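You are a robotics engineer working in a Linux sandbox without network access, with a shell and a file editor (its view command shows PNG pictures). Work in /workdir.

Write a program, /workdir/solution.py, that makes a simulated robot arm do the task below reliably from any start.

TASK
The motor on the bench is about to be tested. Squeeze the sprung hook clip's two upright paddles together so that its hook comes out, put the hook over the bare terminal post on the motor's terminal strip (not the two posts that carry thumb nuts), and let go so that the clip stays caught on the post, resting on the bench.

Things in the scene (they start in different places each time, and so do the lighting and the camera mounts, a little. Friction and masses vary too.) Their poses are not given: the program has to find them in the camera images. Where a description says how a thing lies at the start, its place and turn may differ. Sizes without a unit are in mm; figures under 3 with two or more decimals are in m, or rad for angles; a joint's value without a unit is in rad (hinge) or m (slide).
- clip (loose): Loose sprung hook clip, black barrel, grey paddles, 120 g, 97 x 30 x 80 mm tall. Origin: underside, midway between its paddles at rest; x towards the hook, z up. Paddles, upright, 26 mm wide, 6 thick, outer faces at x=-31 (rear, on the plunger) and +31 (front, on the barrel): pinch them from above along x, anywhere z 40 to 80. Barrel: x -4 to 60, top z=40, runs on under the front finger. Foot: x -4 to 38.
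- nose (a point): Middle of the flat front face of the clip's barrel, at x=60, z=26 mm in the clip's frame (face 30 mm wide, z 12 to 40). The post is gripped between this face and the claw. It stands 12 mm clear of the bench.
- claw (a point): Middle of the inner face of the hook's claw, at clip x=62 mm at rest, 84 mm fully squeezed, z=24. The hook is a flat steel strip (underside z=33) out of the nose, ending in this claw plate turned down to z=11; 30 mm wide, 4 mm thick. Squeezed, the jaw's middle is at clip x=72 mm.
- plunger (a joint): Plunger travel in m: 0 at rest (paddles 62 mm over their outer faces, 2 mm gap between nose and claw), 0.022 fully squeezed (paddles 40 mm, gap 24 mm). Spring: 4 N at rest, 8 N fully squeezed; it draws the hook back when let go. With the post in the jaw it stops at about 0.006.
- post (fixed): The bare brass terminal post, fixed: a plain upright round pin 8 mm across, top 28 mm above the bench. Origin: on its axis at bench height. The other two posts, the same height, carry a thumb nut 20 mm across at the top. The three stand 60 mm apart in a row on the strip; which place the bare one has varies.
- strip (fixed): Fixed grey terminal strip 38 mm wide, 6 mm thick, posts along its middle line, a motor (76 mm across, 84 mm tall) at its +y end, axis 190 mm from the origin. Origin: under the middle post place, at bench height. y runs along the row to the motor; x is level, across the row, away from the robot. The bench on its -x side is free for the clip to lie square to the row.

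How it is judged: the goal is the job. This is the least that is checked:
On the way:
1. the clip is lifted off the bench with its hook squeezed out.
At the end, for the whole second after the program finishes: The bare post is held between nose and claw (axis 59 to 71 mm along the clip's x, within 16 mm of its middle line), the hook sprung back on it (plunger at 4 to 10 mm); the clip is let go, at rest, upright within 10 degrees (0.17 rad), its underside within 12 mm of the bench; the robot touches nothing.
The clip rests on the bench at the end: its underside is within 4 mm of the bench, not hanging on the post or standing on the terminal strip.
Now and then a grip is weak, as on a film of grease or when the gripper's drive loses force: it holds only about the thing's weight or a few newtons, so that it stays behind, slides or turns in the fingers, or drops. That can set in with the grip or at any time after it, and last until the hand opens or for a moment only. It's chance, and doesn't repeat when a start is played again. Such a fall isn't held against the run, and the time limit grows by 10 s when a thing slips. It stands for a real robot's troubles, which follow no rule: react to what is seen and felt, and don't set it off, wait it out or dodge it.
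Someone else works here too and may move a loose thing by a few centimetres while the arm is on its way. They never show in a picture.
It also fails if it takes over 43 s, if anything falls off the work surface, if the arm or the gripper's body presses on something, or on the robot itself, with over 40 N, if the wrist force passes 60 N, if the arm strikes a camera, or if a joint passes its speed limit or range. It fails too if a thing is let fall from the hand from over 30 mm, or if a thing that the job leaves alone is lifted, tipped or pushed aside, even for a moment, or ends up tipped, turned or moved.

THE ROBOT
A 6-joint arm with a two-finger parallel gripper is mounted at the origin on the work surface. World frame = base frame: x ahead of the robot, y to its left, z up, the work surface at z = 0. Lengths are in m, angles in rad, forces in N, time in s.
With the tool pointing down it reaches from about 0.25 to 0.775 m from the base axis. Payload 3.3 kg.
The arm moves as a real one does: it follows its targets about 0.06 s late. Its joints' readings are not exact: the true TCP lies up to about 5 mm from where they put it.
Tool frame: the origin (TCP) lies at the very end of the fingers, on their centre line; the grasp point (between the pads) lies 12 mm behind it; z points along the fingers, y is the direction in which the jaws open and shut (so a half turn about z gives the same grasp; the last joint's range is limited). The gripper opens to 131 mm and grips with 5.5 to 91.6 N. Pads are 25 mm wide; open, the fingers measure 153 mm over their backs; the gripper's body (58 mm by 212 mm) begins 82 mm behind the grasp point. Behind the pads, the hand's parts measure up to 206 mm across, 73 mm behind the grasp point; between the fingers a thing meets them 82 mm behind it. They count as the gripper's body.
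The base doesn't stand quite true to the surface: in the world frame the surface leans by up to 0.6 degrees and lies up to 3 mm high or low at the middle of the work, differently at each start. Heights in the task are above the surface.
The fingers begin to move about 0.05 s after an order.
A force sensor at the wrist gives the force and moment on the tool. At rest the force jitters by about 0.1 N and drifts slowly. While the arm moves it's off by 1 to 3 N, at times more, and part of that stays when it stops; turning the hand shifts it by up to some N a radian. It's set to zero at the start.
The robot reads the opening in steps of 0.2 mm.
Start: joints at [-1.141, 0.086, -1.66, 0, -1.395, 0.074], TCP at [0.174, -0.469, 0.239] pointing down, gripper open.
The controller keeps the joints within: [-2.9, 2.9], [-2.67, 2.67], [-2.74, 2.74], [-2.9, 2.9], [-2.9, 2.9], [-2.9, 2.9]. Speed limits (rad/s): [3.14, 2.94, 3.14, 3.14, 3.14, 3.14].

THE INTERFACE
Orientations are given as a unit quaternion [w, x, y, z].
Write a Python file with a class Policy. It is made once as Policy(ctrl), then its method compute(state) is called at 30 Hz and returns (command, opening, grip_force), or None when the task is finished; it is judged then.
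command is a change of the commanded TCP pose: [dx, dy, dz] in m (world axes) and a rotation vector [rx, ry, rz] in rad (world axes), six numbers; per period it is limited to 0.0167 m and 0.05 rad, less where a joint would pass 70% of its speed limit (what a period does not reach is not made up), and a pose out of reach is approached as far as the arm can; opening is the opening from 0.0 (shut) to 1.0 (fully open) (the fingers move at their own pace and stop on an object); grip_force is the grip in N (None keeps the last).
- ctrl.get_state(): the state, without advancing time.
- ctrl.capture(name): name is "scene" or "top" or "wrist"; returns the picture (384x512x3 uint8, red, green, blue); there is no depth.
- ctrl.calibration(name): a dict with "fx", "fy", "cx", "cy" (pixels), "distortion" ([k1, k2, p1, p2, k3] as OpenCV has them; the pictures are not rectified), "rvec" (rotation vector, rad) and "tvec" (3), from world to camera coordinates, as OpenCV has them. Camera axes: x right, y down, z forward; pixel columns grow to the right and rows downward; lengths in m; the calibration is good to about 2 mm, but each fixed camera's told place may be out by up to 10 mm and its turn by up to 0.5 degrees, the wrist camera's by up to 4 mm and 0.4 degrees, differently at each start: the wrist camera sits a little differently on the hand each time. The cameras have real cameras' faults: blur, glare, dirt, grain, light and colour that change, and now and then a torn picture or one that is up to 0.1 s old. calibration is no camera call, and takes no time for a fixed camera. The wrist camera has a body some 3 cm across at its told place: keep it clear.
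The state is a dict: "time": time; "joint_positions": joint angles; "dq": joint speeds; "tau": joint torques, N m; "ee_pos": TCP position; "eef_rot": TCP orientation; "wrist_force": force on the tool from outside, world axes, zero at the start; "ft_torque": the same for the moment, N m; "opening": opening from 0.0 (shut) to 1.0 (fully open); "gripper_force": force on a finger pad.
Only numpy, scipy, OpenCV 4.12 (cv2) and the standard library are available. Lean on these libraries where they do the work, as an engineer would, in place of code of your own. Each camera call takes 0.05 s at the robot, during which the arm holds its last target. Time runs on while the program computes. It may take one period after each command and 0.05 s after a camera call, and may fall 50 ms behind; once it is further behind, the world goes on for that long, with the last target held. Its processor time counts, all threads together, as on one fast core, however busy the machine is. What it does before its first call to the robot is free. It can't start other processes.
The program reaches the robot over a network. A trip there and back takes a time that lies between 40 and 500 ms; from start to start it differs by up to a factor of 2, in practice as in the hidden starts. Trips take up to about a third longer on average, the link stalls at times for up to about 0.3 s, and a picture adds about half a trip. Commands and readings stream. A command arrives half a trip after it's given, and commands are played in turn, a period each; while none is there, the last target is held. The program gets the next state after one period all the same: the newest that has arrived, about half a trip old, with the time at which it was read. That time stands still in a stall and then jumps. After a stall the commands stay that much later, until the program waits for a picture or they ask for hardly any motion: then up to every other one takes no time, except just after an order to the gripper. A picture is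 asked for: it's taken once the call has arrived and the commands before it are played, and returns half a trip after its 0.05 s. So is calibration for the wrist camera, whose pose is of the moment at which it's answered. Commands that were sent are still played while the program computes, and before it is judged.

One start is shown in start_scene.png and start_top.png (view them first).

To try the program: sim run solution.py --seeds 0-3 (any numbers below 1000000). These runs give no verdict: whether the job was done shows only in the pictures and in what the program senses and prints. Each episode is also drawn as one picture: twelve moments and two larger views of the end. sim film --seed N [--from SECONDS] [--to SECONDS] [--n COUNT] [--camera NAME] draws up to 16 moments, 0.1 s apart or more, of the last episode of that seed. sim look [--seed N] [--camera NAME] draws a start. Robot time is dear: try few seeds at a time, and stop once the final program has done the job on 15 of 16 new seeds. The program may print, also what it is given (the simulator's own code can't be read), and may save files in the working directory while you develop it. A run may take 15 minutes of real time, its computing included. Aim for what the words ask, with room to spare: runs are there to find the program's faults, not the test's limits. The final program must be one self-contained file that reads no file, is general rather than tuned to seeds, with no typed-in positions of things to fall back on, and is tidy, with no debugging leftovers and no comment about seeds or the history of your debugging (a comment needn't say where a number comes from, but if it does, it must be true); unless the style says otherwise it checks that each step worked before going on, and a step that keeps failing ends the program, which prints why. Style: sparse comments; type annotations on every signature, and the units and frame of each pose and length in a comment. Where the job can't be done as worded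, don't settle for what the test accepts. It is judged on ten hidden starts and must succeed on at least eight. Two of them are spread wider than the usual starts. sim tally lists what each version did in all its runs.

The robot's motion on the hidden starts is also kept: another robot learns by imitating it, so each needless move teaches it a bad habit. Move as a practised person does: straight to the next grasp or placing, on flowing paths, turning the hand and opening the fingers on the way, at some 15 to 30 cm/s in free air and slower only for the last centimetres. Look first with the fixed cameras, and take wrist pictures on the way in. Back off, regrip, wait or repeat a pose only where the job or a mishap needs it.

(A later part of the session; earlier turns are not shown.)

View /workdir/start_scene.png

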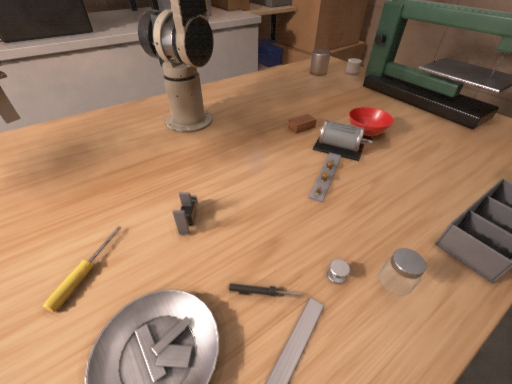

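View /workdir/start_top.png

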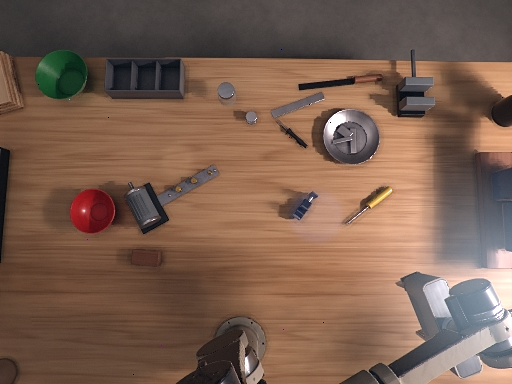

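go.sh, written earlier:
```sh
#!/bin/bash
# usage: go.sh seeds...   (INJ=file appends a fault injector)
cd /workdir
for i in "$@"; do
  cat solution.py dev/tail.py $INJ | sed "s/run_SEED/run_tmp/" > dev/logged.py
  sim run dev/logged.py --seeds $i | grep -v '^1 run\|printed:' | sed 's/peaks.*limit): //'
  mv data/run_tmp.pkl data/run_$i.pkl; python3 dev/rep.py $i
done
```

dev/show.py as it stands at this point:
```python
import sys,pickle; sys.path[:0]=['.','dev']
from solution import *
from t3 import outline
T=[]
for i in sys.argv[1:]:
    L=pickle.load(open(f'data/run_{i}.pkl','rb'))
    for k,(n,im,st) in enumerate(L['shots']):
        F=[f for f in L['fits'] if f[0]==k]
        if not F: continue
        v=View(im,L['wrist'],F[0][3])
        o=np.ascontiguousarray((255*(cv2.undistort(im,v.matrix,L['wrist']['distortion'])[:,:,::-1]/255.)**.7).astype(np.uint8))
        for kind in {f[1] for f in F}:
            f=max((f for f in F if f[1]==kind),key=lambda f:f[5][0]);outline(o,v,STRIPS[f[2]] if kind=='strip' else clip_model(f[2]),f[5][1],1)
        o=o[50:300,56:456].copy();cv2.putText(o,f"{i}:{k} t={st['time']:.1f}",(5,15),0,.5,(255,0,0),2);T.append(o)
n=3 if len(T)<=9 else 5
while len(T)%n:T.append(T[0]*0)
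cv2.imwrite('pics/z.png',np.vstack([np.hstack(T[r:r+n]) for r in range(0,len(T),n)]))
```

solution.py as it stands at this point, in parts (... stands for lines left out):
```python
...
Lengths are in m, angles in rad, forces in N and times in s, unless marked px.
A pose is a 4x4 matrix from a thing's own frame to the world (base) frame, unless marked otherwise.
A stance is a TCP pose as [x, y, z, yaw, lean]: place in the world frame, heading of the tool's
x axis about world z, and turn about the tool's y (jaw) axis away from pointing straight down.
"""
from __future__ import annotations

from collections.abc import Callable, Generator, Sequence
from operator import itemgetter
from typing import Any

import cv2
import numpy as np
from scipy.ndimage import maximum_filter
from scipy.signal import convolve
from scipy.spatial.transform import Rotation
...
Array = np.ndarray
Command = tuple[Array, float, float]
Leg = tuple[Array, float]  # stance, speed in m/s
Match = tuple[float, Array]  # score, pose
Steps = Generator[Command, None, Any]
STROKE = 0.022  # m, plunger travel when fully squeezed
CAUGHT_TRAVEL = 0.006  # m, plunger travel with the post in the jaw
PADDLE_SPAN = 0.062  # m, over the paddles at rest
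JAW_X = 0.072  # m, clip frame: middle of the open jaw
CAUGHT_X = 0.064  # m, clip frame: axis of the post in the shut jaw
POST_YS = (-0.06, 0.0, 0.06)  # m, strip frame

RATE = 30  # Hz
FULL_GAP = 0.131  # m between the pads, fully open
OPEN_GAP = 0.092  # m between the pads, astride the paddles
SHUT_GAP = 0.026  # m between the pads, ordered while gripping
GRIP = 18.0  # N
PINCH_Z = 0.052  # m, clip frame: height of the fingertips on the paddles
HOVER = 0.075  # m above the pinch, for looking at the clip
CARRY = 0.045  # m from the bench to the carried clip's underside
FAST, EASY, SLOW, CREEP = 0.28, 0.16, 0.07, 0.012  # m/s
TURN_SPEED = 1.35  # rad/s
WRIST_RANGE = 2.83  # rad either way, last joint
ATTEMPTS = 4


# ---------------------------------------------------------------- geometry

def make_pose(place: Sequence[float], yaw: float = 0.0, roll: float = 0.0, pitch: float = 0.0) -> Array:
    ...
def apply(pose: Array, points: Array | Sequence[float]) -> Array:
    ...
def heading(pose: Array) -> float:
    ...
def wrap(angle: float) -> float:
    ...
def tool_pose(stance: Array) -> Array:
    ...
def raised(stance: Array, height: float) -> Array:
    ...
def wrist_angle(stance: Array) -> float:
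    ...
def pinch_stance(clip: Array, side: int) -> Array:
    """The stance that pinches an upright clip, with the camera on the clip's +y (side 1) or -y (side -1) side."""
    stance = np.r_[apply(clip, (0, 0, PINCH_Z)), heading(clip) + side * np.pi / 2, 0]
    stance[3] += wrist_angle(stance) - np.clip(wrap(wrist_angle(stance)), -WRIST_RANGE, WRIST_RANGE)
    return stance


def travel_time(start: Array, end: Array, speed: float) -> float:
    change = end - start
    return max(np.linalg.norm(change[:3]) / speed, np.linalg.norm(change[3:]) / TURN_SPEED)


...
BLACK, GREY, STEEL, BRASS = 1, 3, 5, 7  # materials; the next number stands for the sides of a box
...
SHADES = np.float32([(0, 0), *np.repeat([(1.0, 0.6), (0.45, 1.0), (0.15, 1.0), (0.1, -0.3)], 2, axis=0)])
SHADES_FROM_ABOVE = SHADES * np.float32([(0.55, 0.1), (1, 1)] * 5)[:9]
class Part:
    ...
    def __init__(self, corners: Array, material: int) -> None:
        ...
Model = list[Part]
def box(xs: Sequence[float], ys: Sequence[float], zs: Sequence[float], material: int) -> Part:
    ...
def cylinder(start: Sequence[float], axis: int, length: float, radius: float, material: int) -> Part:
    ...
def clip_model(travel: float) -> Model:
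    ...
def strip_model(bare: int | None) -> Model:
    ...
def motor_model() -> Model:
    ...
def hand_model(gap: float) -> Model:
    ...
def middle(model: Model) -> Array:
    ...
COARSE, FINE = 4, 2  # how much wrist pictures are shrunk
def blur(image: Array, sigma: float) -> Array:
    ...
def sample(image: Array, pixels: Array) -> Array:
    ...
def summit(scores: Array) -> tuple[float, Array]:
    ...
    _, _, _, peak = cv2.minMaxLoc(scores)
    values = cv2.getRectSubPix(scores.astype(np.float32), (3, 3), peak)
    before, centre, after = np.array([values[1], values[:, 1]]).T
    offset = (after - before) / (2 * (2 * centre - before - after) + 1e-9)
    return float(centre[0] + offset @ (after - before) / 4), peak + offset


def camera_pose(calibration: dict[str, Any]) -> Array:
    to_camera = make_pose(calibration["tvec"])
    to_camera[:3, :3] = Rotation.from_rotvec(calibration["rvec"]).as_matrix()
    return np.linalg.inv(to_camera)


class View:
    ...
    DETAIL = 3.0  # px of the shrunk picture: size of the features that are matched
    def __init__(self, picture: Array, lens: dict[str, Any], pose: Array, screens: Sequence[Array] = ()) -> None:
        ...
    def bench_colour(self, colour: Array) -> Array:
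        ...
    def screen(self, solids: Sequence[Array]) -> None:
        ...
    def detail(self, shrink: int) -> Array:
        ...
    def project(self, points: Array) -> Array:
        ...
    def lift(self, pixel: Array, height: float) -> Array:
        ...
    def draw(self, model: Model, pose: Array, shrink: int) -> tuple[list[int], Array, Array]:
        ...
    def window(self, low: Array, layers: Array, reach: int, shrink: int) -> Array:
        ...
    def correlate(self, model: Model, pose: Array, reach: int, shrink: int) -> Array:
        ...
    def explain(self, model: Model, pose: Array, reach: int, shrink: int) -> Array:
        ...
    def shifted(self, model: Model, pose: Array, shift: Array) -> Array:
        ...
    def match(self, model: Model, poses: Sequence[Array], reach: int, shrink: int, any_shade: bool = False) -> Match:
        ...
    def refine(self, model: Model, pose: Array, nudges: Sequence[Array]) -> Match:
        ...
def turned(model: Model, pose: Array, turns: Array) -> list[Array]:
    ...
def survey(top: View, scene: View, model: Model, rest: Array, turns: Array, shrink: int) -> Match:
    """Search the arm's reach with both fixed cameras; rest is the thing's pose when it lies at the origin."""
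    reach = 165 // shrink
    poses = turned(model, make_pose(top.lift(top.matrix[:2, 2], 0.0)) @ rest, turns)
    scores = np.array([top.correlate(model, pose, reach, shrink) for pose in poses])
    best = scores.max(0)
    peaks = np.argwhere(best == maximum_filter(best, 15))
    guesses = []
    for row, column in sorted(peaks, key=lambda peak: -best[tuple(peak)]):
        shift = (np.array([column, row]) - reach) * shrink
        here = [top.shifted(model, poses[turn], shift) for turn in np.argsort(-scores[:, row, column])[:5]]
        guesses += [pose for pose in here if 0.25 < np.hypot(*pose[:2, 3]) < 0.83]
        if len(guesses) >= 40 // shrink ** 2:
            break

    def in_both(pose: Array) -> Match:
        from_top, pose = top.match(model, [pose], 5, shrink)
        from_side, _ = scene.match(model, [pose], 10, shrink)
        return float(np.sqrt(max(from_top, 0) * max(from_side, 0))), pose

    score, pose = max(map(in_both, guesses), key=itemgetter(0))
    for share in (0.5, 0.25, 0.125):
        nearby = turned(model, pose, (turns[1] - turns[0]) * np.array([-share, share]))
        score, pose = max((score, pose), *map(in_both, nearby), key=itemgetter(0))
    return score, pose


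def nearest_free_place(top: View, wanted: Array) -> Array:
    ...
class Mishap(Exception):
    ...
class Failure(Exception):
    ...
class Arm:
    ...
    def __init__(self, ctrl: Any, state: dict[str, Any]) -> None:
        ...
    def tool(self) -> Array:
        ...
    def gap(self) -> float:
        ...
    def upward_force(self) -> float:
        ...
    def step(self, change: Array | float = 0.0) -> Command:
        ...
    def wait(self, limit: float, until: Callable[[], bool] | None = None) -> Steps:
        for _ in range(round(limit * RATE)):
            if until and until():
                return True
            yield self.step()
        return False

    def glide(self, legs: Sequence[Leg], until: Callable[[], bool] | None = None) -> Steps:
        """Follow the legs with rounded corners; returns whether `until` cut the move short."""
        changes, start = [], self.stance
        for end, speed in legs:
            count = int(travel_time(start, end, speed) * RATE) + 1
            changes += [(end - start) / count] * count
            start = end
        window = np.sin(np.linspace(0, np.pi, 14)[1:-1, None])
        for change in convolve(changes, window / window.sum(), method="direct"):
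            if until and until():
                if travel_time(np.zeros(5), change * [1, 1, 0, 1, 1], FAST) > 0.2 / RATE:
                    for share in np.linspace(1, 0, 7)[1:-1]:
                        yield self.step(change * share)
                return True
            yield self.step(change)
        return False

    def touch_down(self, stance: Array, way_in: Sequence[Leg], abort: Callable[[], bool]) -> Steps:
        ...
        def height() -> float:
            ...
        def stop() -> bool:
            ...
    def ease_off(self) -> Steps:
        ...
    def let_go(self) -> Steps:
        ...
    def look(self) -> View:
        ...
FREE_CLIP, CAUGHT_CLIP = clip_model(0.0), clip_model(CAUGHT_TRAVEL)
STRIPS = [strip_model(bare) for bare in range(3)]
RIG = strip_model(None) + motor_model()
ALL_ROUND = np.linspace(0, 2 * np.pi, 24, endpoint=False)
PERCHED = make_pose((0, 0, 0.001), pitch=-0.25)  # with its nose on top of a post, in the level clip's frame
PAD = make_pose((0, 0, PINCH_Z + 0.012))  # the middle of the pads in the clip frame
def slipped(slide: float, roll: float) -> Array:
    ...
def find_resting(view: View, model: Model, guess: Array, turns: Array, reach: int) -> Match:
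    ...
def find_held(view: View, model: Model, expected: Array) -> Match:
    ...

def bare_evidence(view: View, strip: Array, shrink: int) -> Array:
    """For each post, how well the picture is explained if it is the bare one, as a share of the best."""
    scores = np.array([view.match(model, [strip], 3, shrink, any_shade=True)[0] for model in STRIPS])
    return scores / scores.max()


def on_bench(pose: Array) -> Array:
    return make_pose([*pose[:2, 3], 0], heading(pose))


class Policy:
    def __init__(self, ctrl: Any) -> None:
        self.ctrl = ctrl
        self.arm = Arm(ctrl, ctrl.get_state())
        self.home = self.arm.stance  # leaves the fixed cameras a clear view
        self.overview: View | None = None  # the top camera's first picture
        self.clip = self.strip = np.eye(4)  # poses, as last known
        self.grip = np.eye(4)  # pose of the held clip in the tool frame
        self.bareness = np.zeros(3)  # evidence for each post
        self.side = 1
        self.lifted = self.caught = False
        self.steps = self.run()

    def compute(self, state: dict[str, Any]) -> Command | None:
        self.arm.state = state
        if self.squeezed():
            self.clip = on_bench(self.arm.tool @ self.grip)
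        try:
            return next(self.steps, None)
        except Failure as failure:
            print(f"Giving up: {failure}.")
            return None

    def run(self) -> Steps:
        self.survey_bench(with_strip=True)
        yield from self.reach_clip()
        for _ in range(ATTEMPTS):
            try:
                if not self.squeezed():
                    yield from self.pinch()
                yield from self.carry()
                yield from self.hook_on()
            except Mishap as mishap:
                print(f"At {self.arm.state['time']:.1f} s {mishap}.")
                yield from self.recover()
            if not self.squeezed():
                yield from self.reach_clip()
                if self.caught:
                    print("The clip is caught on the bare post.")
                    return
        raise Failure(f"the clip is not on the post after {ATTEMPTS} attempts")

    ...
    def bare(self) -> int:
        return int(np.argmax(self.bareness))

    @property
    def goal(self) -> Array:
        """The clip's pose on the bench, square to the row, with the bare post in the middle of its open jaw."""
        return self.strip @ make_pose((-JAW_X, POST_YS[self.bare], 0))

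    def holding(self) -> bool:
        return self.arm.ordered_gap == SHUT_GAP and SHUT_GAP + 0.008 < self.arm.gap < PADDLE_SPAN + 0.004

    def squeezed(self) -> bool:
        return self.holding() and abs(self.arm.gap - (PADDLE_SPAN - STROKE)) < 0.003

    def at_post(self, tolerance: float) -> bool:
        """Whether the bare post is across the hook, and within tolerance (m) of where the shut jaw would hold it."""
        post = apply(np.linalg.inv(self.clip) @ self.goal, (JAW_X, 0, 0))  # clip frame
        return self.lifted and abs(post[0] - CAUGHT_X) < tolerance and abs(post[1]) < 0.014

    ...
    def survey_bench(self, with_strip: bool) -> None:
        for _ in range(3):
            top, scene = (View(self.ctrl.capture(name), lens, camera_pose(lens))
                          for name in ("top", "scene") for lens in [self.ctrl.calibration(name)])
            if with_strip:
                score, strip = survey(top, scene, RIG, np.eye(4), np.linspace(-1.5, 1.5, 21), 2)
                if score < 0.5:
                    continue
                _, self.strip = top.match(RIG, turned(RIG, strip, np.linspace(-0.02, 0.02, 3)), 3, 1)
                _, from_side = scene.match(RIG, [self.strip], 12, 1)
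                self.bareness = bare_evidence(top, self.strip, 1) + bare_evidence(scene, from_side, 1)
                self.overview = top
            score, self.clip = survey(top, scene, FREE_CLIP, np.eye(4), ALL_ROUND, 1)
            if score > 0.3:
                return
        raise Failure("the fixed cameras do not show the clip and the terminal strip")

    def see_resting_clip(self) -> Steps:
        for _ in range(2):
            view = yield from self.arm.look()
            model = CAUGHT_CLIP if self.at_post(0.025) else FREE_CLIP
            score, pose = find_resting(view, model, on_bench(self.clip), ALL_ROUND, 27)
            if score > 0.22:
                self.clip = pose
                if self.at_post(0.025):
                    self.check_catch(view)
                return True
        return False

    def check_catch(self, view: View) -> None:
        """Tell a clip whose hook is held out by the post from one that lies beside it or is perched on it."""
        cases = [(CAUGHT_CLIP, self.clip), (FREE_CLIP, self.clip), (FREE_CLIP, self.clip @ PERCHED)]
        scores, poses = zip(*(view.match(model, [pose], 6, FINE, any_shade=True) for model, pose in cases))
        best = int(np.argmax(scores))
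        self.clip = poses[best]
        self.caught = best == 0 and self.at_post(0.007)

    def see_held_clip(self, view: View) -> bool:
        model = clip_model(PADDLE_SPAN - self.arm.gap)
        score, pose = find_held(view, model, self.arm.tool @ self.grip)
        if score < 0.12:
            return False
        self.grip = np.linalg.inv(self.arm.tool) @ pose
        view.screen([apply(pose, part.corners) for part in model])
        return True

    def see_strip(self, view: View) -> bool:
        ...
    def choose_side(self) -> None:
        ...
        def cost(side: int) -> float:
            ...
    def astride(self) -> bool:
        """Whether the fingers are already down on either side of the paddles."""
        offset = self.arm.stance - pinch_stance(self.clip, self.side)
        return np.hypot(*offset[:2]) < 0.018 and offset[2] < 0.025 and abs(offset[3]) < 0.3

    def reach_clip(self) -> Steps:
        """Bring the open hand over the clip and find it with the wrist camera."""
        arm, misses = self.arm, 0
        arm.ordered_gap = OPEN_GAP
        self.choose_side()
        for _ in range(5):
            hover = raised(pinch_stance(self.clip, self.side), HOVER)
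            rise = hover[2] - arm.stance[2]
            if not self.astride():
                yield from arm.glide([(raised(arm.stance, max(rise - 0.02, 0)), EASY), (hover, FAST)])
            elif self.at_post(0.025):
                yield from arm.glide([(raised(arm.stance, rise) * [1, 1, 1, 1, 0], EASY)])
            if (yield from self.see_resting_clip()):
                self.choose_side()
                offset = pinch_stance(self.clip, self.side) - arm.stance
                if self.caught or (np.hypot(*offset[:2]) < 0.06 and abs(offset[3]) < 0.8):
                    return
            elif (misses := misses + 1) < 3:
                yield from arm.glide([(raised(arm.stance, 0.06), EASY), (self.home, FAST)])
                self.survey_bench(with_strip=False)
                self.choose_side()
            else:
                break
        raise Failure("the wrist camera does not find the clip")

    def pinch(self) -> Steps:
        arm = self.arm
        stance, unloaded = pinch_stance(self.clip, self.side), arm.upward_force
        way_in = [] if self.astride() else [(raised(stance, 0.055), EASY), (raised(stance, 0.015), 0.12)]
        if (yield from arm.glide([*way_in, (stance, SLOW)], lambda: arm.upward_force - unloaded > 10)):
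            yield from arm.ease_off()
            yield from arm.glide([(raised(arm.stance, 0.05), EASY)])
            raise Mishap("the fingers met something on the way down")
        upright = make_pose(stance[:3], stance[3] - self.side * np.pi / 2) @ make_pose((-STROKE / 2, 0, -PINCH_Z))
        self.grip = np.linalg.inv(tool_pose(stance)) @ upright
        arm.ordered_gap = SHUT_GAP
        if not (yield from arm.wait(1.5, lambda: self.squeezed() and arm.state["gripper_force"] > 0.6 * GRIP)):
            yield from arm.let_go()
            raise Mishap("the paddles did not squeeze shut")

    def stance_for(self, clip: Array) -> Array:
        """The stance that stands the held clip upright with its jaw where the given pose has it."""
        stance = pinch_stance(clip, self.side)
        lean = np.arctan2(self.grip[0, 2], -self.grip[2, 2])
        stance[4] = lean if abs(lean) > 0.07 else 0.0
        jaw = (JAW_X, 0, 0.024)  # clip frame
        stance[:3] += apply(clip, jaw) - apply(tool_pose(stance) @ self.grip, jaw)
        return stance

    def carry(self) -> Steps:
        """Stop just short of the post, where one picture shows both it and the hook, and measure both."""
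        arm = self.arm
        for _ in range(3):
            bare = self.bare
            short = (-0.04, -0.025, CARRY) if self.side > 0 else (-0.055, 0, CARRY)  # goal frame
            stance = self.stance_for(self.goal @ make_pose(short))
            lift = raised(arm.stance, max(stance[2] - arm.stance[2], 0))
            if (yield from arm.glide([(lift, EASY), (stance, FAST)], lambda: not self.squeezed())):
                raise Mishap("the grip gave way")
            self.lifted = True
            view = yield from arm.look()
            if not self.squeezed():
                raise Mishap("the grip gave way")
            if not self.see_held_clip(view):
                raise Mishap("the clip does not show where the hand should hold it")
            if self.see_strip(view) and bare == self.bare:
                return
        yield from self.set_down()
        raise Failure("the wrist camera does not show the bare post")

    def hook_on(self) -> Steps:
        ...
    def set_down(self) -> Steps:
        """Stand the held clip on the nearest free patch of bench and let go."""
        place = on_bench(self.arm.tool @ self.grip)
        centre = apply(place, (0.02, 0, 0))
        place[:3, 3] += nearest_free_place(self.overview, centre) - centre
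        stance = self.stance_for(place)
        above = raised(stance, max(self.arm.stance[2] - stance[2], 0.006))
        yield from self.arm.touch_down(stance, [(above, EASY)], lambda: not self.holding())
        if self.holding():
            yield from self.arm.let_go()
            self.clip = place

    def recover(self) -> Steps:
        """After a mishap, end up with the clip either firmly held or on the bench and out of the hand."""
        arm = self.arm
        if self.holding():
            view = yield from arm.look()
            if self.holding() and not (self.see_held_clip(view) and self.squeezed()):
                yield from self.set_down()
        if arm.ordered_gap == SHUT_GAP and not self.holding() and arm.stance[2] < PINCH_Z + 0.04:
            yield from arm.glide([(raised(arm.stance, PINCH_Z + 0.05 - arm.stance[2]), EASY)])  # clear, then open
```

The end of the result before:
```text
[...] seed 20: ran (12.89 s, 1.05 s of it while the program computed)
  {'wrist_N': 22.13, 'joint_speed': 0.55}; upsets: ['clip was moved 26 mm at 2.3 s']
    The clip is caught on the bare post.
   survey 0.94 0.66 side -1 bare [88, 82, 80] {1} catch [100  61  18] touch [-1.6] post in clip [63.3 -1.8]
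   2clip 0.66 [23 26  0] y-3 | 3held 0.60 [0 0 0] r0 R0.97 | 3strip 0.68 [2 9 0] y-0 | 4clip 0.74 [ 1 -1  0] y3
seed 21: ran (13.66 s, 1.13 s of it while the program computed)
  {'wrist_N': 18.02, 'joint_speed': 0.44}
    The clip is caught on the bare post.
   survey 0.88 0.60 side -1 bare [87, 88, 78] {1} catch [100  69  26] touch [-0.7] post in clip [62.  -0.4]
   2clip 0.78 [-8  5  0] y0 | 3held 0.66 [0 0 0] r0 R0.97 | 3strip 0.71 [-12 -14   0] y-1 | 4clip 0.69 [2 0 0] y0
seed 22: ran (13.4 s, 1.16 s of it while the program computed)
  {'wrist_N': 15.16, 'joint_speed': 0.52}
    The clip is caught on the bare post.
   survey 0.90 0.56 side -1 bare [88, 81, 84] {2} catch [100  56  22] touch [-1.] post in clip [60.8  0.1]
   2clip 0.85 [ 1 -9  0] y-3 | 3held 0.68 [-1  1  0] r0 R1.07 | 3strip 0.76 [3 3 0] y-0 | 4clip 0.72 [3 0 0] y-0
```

```bash
cd /workdir; python3 - <<'E'
exec(open('dev/ed.py').read())
cut('def on_bench','class Policy','')
rep('''    def holding(self)''','''    def on_bench(self, pose: Array) -> Array:
        return make_pose([*pose[:2, 3], self.strip[2, 3]], heading(pose))

    def holding(self)''')
s=s.replace('= on_bench(','= self.on_bench(')
rep('''def wrap(''','''def roll_of(pose: Array) -> float:
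    return float(np.arctan2(pose[2, 1], pose[2, 2]))


def wrap(''')
cut('    """The stance that pinches an upright clip','    stance[3] += wrist','''    """The stance that pinches the paddles, with the camera to the clip's left (side 1) or right (side -1).

    A clip on its side is taken at a slant, so that the opposite slant stands it up.
    """
    roll = roll_of(clip)
    tips = (0, 0.004 * np.sign(roll), PINCH_Z + 0.006) if abs(roll) > 1 else (0, 0, PINCH_Z)  # clip frame
    stance = np.r_[apply(clip, tips), heading(clip) + side * np.pi / 2, side * roll / 2]
''')
rep('PERCHED =','RESTS = [np.eye(4)] + [make_pose((0, 0.025 * way, 0.015), roll=way * np.pi / 2) for way in (-1, 1)]  # up, fallen\nPERCHED =')
rep('''        self.side = 1
''','''        self.rests = RESTS[:1]  # the ways in which the clip may be lying
        self.side = 1
''')
rep('''survey(top, scene, FREE_CLIP, np.eye(4), ALL_ROUND, 1)''','''best(survey(top, scene, FREE_CLIP, rest, ALL_ROUND, 1) for rest in self.rests)''')
cut('            score, pose = find_resting(view, model, on_bench','        return False','''            score, pose = best(find_resting(view, model, self.on_bench(self.clip) @ rest, ALL_ROUND, 27)
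                               for rest in self.rests)
            if score > 0.25:
                self.clip = pose
                if not self.lifted:  # the clip's apparent size tells the height of the bench
                    _, self.clip = view.refine(model, pose, [make_pose((0, 0, 0.0022))] * (len(self.rests) == 1))
                    self.strip[2, 3] += self.clip[2, 3] - pose[2, 3]
                elif self.at_post(0.025):
                    self.check_catch(view)
                return True
''')
rep('''                if not self.lifted:  # the clip's apparent size tells the height of the bench
                    _, self.clip = view.refine(model, pose, [make_pose((0, 0, 0.0022))] * (len(self.rests) == 1))
                    self.strip[2, 3] += self.clip[2, 3] - pose[2, 3]
''','''                if not self.touched:  # the clip's apparent size tells the height of the bench
                    _, self.clip = view.refine(model, pose, [make_pose((0, 0, 0.0022))])
                    self.strip[2, 3] = self.clip[2, 3]
''')
rep('self.lifted = self.caught = False','self.touched = self.lifted = self.caught = False')
rep('''        stance, unloaded = pinch_stance(self.clip, self.side), arm.upward_force
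''','''        self.touched = True
        stance, unloaded = pinch_stance(self.clip, self.side), arm.upward_force
''')
rep("return self.lifted and abs(post[0]","return self.lifted and abs(roll_of(self.clip)) < 1 and abs(post[0]")
rep("offset[2] < 0.025 and abs(offset[3]) < 0.3","offset[2] < 0.025 and np.hypot(*offset[3:]) < 0.3")
rep('''            hover = raised(pinch_stance(self.clip, self.side), HOVER)
            rise = hover[2] - arm.stance[2]
            if not self.astride():
''','''            hover = pinch_stance(self.clip, self.side)
            hover[[2, 4]] = self.strip[2, 3] + HOVER, 0
            rise = hover[2] - arm.stance[2]
            if not self.astride() or abs(arm.stance[4]) > 0.05:
''')
rep("raised(arm.stance, rise) * [1, 1, 1, 1, 0]","raised(arm.stance, rise)")
rep("HOVER = 0.075  # m above the pinch, for looking at the clip","HOVER = 0.127  # m from the bench to the TCP, for looking at the clip")
cut('        upright = make_pose(stance','        arm.ordered_gap = SHUT_GAP','''        tips = apply(np.linalg.inv(self.clip), stance[:3]) + (STROKE / 2, 0, 0)  # clip frame, once squeezed
        seated = make_pose(stance[:3], stance[3] - self.side * np.pi / 2, roll_of(self.clip)) @ make_pose(-tips)
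        self.grip = np.linalg.inv(tool_pose(stance)) @ seated
''')
rep('''                yield from self.carry()
                yield from self.hook_on()
''','''                if abs(self.slant) > 0.5:
                    yield from self.set_down()
                else:
                    yield from self.carry()
                    yield from self.hook_on()
''')
rep('''    def on_bench(self''','''    @property
    def slant(self) -> float:
        """The lean of the hand at which the held clip is upright."""
        return float(np.arctan2(self.grip[0, 2], -self.grip[2, 2]))

    def on_bench(self''')
rep('''        lean = np.arctan2(self.grip[0, 2], -self.grip[2, 2])
        stance[4] = lean if abs(lean) > 0.07 else 0.0
''','''        stance[4] = self.slant if abs(self.slant) > 0.07 else 0.0
''')
cut('        above = raised(stance, max(self.arm','        if self.holding():\n            yield from self.arm.let_go','''        level = max(self.arm.stance[2], stance[2] + 0.02)
        way_in = [(raised(point, level - point[2]), EASY) for point in (self.arm.stance, stance)]
        yield from self.arm.touch_down(stance, way_in, lambda: not self.holding())
''')
rep('''        arm = self.arm
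        if self.holding():
            view =''','''        arm = self.arm
        self.rests = RESTS
        if self.holding():
            view =''')
rep('''def camera_pose''','''def best(matches: Iterable[Match]) -> Match:
    return max(matches, key=itemgetter(0))


def camera_pose''')
rep('Callable, Generator, Sequence','Callable, Generator, Iterable, Sequence')
rep('''    best = scores.max(0)
    peaks = np.argwhere(best == maximum_filter(best, 15))''','''    highest = scores.max(0)
    peaks = np.argwhere(highest == maximum_filter(highest, 15))''')
rep('-best[tuple(peak)]','-highest[tuple(peak)]')
rep('max(map(in_both, guesses), key=itemgetter(0))','best(map(in_both, guesses))')
rep('max((score, pose), *map(in_both, nearby), key=itemgetter(0))','best([(score, pose), *map(in_both, nearby)])')
cut('        scores, poses = zip(','\n    def see_held','''        matches = [view.match(model, [pose], 6, FINE, any_shade=True) for model, pose in cases]
        _, self.clip = best(matches)
        self.caught = best(matches) is matches[0] and self.at_post(0.008)
''')
save()
E
cat > dev/inj_topple.py <<'E'
_carry=Policy.carry
def _c(s):
    if not hasattr(s,'_t'):
        s._t=1;a=s.arm;p=a.stance
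        yield from a.glide([(raised(p,.03),EASY),(p+[-.04,.03,.02,0,WAY],EASY),(p+[-.04,.03,-.002,0,WAY],SLOW)])
        yield from a.let_go(); yield from a.wait(.4)
        yield from a.glide([(raised(a.stance,.05),EASY),(p+[-.04,.03,.05,0,0],EASY)])
        raise Mishap('INJECTED topple')
    yield from _carry(s)
Policy.carry=_c
E
(cat dev/inj_topple.py; echo WAY=0.9) > dev/i1.py; (cat dev/inj_topple.py; echo WAY=-0.9) > dev/i2.py
INJ=dev/i1.py dev/go.sh 11 && INJ=dev/i2.py dev/go.sh 22; python3 dev/show.py 11 22; cp $(ls -t pics/film_*_22.png | head -1) pics/last.png
```

View /workdir/pics/z.png

View /workdir/pics/last.png

```text
seed 11: ran (28.11 s, 1.81 s of it while the program computed)
  {'wrist_N': 30.36, 'joint_speed': 0.7}
    At 8.9 s INJECTED topple.
    The clip is caught on the bare post.
   survey 0.85 0.58 side 1 bare [83, 85, 88] {2} catch [100  56  20] touch [10.9  0.1] post in clip [64.4 -0.8]
   2clip 0.79 [ -7 -10   0] y-1 | 3clip 0.37 [ 15 -33   0] y-12 | 3clip 0.36 [ 13   0 -39] y-0 | 3clip 0.65 [23  0 38] y-0 | 4clip 0.37 [ -2 -23   0] y0 | 4clip 0.40 [  0   0 -25] y0 | 4clip 0.81 [ 0  0 23] y-0 | 5clip 0.78 [14 -2  0] y-1 | 5clip 0.40 [16  0 -6] y-0 | 5clip 0.42 [17  0  5] y-0 | 6held 0.63 [1 1 0] r0 R0.98 | 6strip 0.62 [8 4 0] y-1 | 7clip 0.71 [0 1 0] y0 | 7clip 0.31 [ 36   0 100] y-180 | 7clip 0.34 [3 0 0] y-0
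seed 22: ran (26.99 s, 1.51 s of it while the program computed)
  {'wrist_N': 16.89, 'joint_speed': 0.7}
    At 8.9 s INJECTED topple.
    The clip is caught on the bare post.
   survey 0.90 0.56 side -1 bare [88, 81, 83] {2} catch [100  53  22] touch [ 3.2 -1.2] post in clip [62.2 -0.7]
   2clip 0.85 [ 1 -9  0] y-3 | 3clip 0.37 [ 15 -30   0] y-18 | 3clip 0.38 [ 14   0 -18] y-0 | 3clip 0.68 [22  0 28] y-0 | 4clip 0.83 [12  0  0] y-0 | 4clip 0.33 [14  0  4] y-0 | 4clip 0.35 [13  0 -3] y0 | 5held 0.69 [-1  0  0] r0 R0.96 | 5strip 0.78 [4 4 0] y-1 | 6clip 0.73 [ 2 -1  0] y1 | 6clip 0.35 [5 0 3] y0 | 6clip 0.31 [3 0 5] y-0
```

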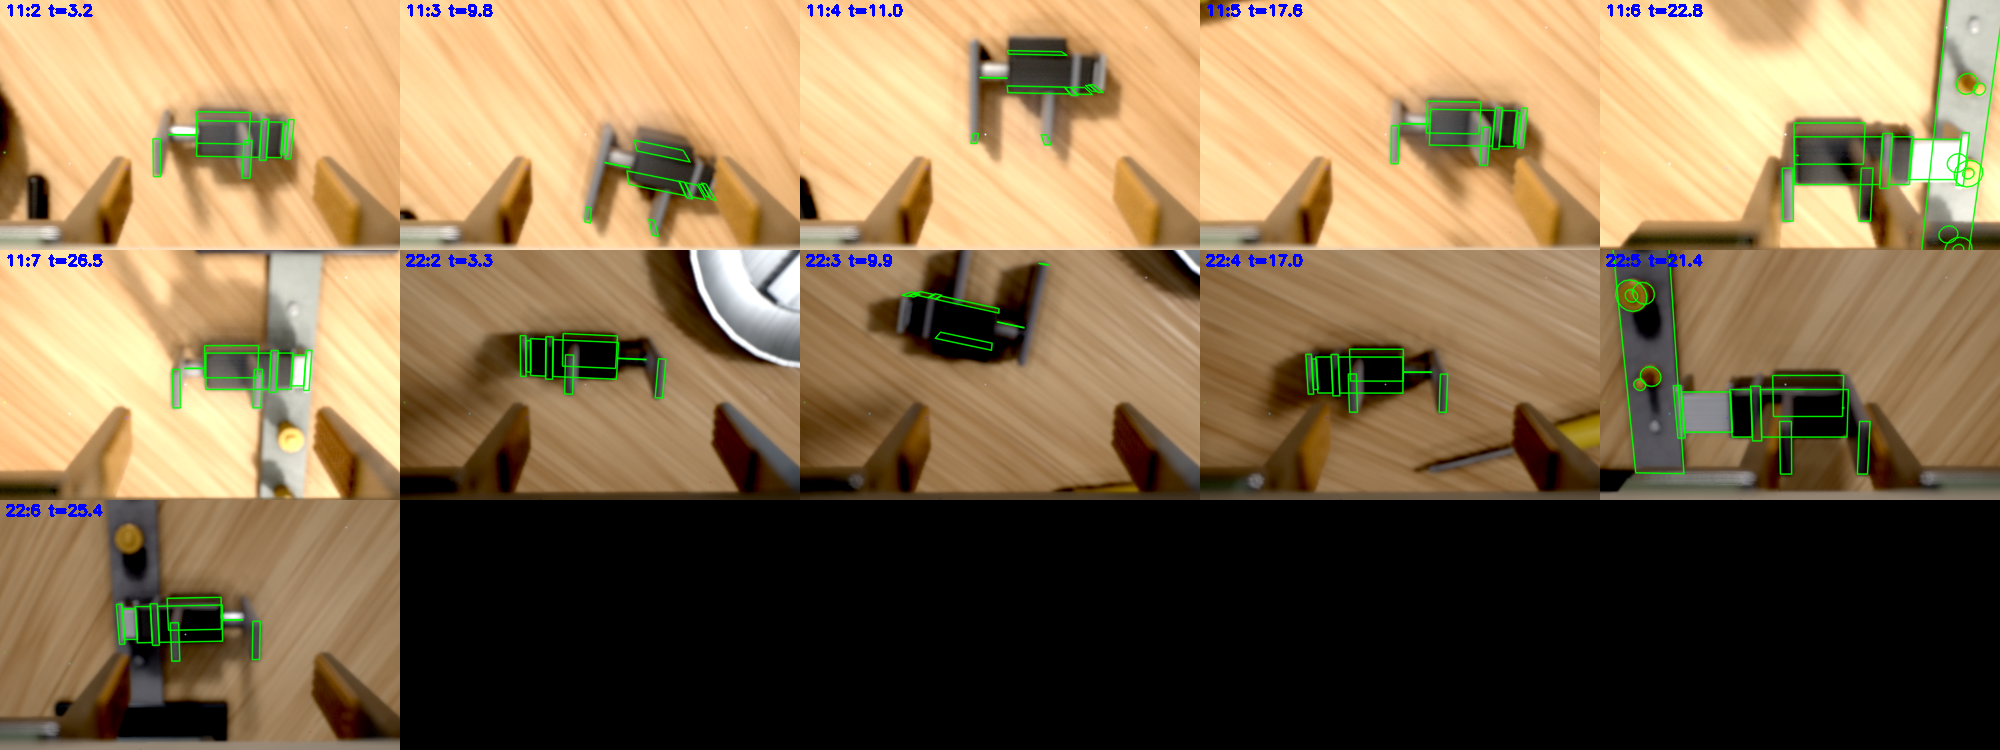

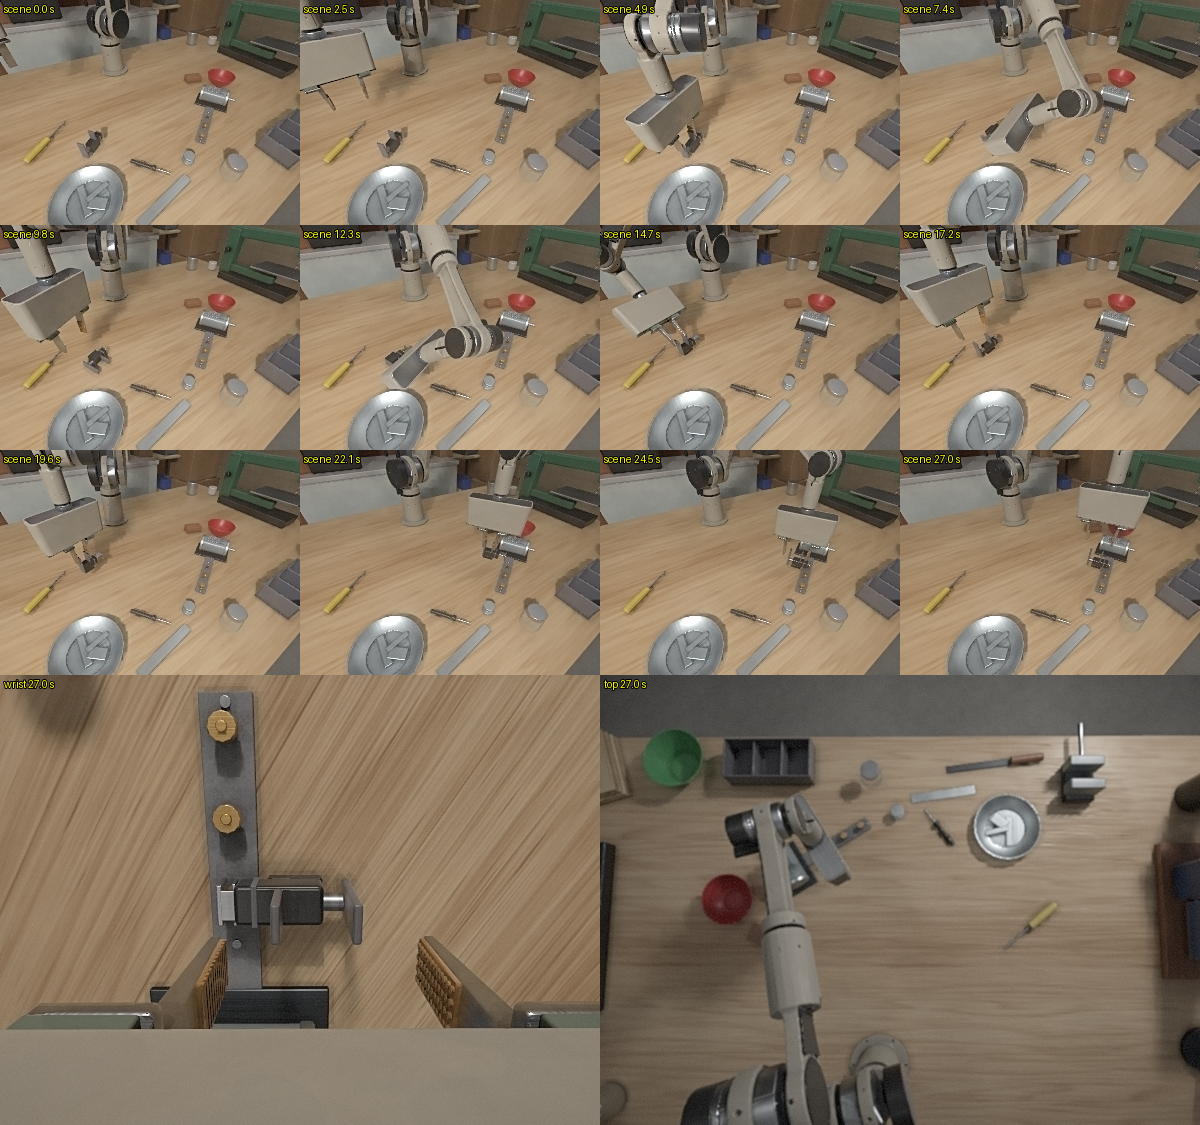

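```bash
cd /workdir; python3 - <<'E'
import pickle,numpy as np
for i in (11,22,21,20):
    s,p,o=pickle.load(open(f'data/run_{i}.pkl','rb'))['log'][-1];print(i,((s['ee_pos']-p[:3])*1e3).round(1))
exec(open('dev/ed.py').read())
rep("np.linalg.norm(change[3:]) / TURN_SPEED)","np.hypot(change[3] / TURN_SPEED, change[4] / LEAN_SPEED))")
rep("TURN_SPEED = 1.35  # rad/s","TURN_SPEED, LEAN_SPEED = 1.35, 0.7  # rad/s")
rep('''            if score > 0.25:
                self.clip = pose
''','''            stray = self.touched and np.linalg.norm((pose - self.clip)[:2, 3]) > 0.025
            if score > (0.45 if stray else 0.25):
                self.clip = pose
''')
save()
E
cat > dev/inj_shift.py <<'E'
_wait=Arm.wait
def _w(a,limit,until=None):
    if limit>1 and not hasattr(a,'_t'):
        a._t=1;a.ordered_gap=OPEN_GAP;p=a.stance
        c=apply(tool_pose(p),(0,0,-.012));q=p+[0,0,0,0,ROLL];q[:3]+=c-apply(tool_pose(q),(0,0,-.012))+[0,0,SLIDE]
        yield from a.glide([(q,SLOW)]);a.ordered_gap=SHUT_GAP
        r=yield from _wait(a,limit,until)
        yield from a.glide([(raised(q,.02),EASY),(raised(p,.045),EASY)])
        return r
    return (yield from _wait(a,limit,until))
Arm.wait=_w
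E
(cat dev/inj_shift.py; echo "ROLL,SLIDE=0,.016") > dev/i1.py; (cat dev/inj_shift.py; echo "ROLL,SLIDE=.28,.004") > dev/i2.py
cat > dev/i3.py <<'E'
def _inj(s,r,st):
    if s.lifted and s.arm.stance[2]<0.084 and not hasattr(s,'_t'): s._t=st['time']
    if hasattr(s,'_t') and st['time']-s._t<0.35: return r[0],0.5,r[2]
    return r
Policy.inject=_inj
E
cat > dev/i4.py <<'E'
def _inj(s,r,st):
    if s.squeezed() and not hasattr(s,'_t'): s._t=st['time']
    if hasattr(s,'_t') and st['time']-s._t<0.5: return r[0],0.49,r[2]
    return r
Policy.inject=_inj
E
INJ=dev/i1.py dev/go.sh 23 && INJ=dev/i2.py dev/go.sh 24 && INJ=dev/i3.py dev/go.sh 25 && INJ=dev/i4.py dev/go.sh 26;  python3 dev/show.py 23 24 25 26
```

View /workdir/pics/z.png

```text
11 [ 0.7 -0.1  0.7]
22 [ 0.9  0.1 -1.5]
21 [ 0.7  0.2 -1.5]
20 [ 0.3 -0.2 -2.1]
seed 23: ran (15.03 s, 1.02 s of it while the program computed)
  {'wrist_N': 18.84, 'joint_speed': 0.35}; upsets: ['clip was moved 27 mm at 2.3 s']
    The clip is caught on the bare post.
   survey 0.86 0.53 side 1 bare [89, 80, 83] {1} catch [100  65  28] touch [-0.8] post in clip [65.3 -1.2]
   2clip 0.79 [-18 -35   0] y-1 | 3held 0.41 [  1   0 -15] r-0 R1.96 | 3strip 0.64 [-2  5  0] y-0 | 4clip 0.59 [-1  1  0] y-0
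seed 24: ran (13.16 s, 1.03 s of it while the program computed)
  {'wrist_N': 31.36, 'joint_speed': 0.32}; upsets: ['clip was moved 35 mm at 2.2 s']
    The clip is caught on the bare post.
   survey 0.88 0.67 side -1 bare [88, 83, 94] {2} catch [100  81  30] touch [7.5] post in clip [64.2 -4.3]
   2clip 0.78 [-18 -29   0] y-1 | 3held 0.40 [3 8 0] r0 R0.94 | 3strip 0.67 [  6 -15   0] y-0 | 4clip 0.58 [0 5 0] y-1
seed 25: ran (33.77 s, 2.29 s of it while the program computed)
  {'wrist_N': 28.71, 'joint_speed': 0.41}
    At 8.2 s the grip gave way.
    The clip is caught on the bare post.
   survey 0.89 0.58 side -1 bare [91, 87, 74, 76, 75] {0} catch [100  64  16] touch [28.7  0.  -2.5  0.2] post in clip [62.7 -0.4]
   2clip 0.81 [14  0  0] y1 | 3held 0.63 [2 1 0] r-0 R0.95 | 3strip 0.43 [14  9  0] y-0 | 4held 0.28 [ -3 -11 -19] r-23 R1.52 | 5held 0.21 [ 0 -1  0] r0 R1.18 | 5strip 0.57 [ 0 -1  0] y-0 | 6clip 0.35 [  1 -23   0] y-40 | 6clip 0.29 [80  0 18] y0 | 6clip 0.53 [ 9  0 34] y-0 | 7clip 0.33 [  2 -32   0] y1 | 7clip 0.38 [  2   0 -29] y-0 | 7clip 0.74 [ 2  0 26] y0 | 8clip 0.82 [15  3  0] y0 | 8clip 0.45 [16  0  6] y-0 | 8clip 0.36 [17  0 -7] y-0 | 9held 0.61 [2 1 0] r-0 R0.95 | 9strip 0.45 [-2  0  0] y1 | 10clip 0.74 [1 0 0] y-0 | 10clip 0.31 [3 0 3] y-0 | 10clip 0.30 [75  0 48] y180
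seed 26: ran (18.12 s, 1.54 s of it while the program computed)
  {'wrist_N': 33.26, 'joint_speed': 0.38}
    At 5.0 s the grip gave way.
    The clip is caught on the bare post.
   survey 0.90 0.64 side 1 bare [88, 84, 82] {0} catch [100  46  19] touch [-2.  0.] post in clip [62.8  0.1]
   2clip 0.74 [-13   6   0] y1 | 3held 0.55 [11 -1 -9] r-0 R1.31 | 4clip 0.59 [-1  0  0] y-0 | 4clip 0.22 [32  0 47] y-180 | 4clip 0.31 [-6  0  4] y-0 | 5held 0.63 [-2  0  0] r0 R1.11 | 5strip 0.85 [11 -3  0] y0 | 6clip 0.70 [1 0 0] y-0 | 6clip 0.27 [77  0 30] y0 | 6clip 0.41 [3 0 3] y-0
```

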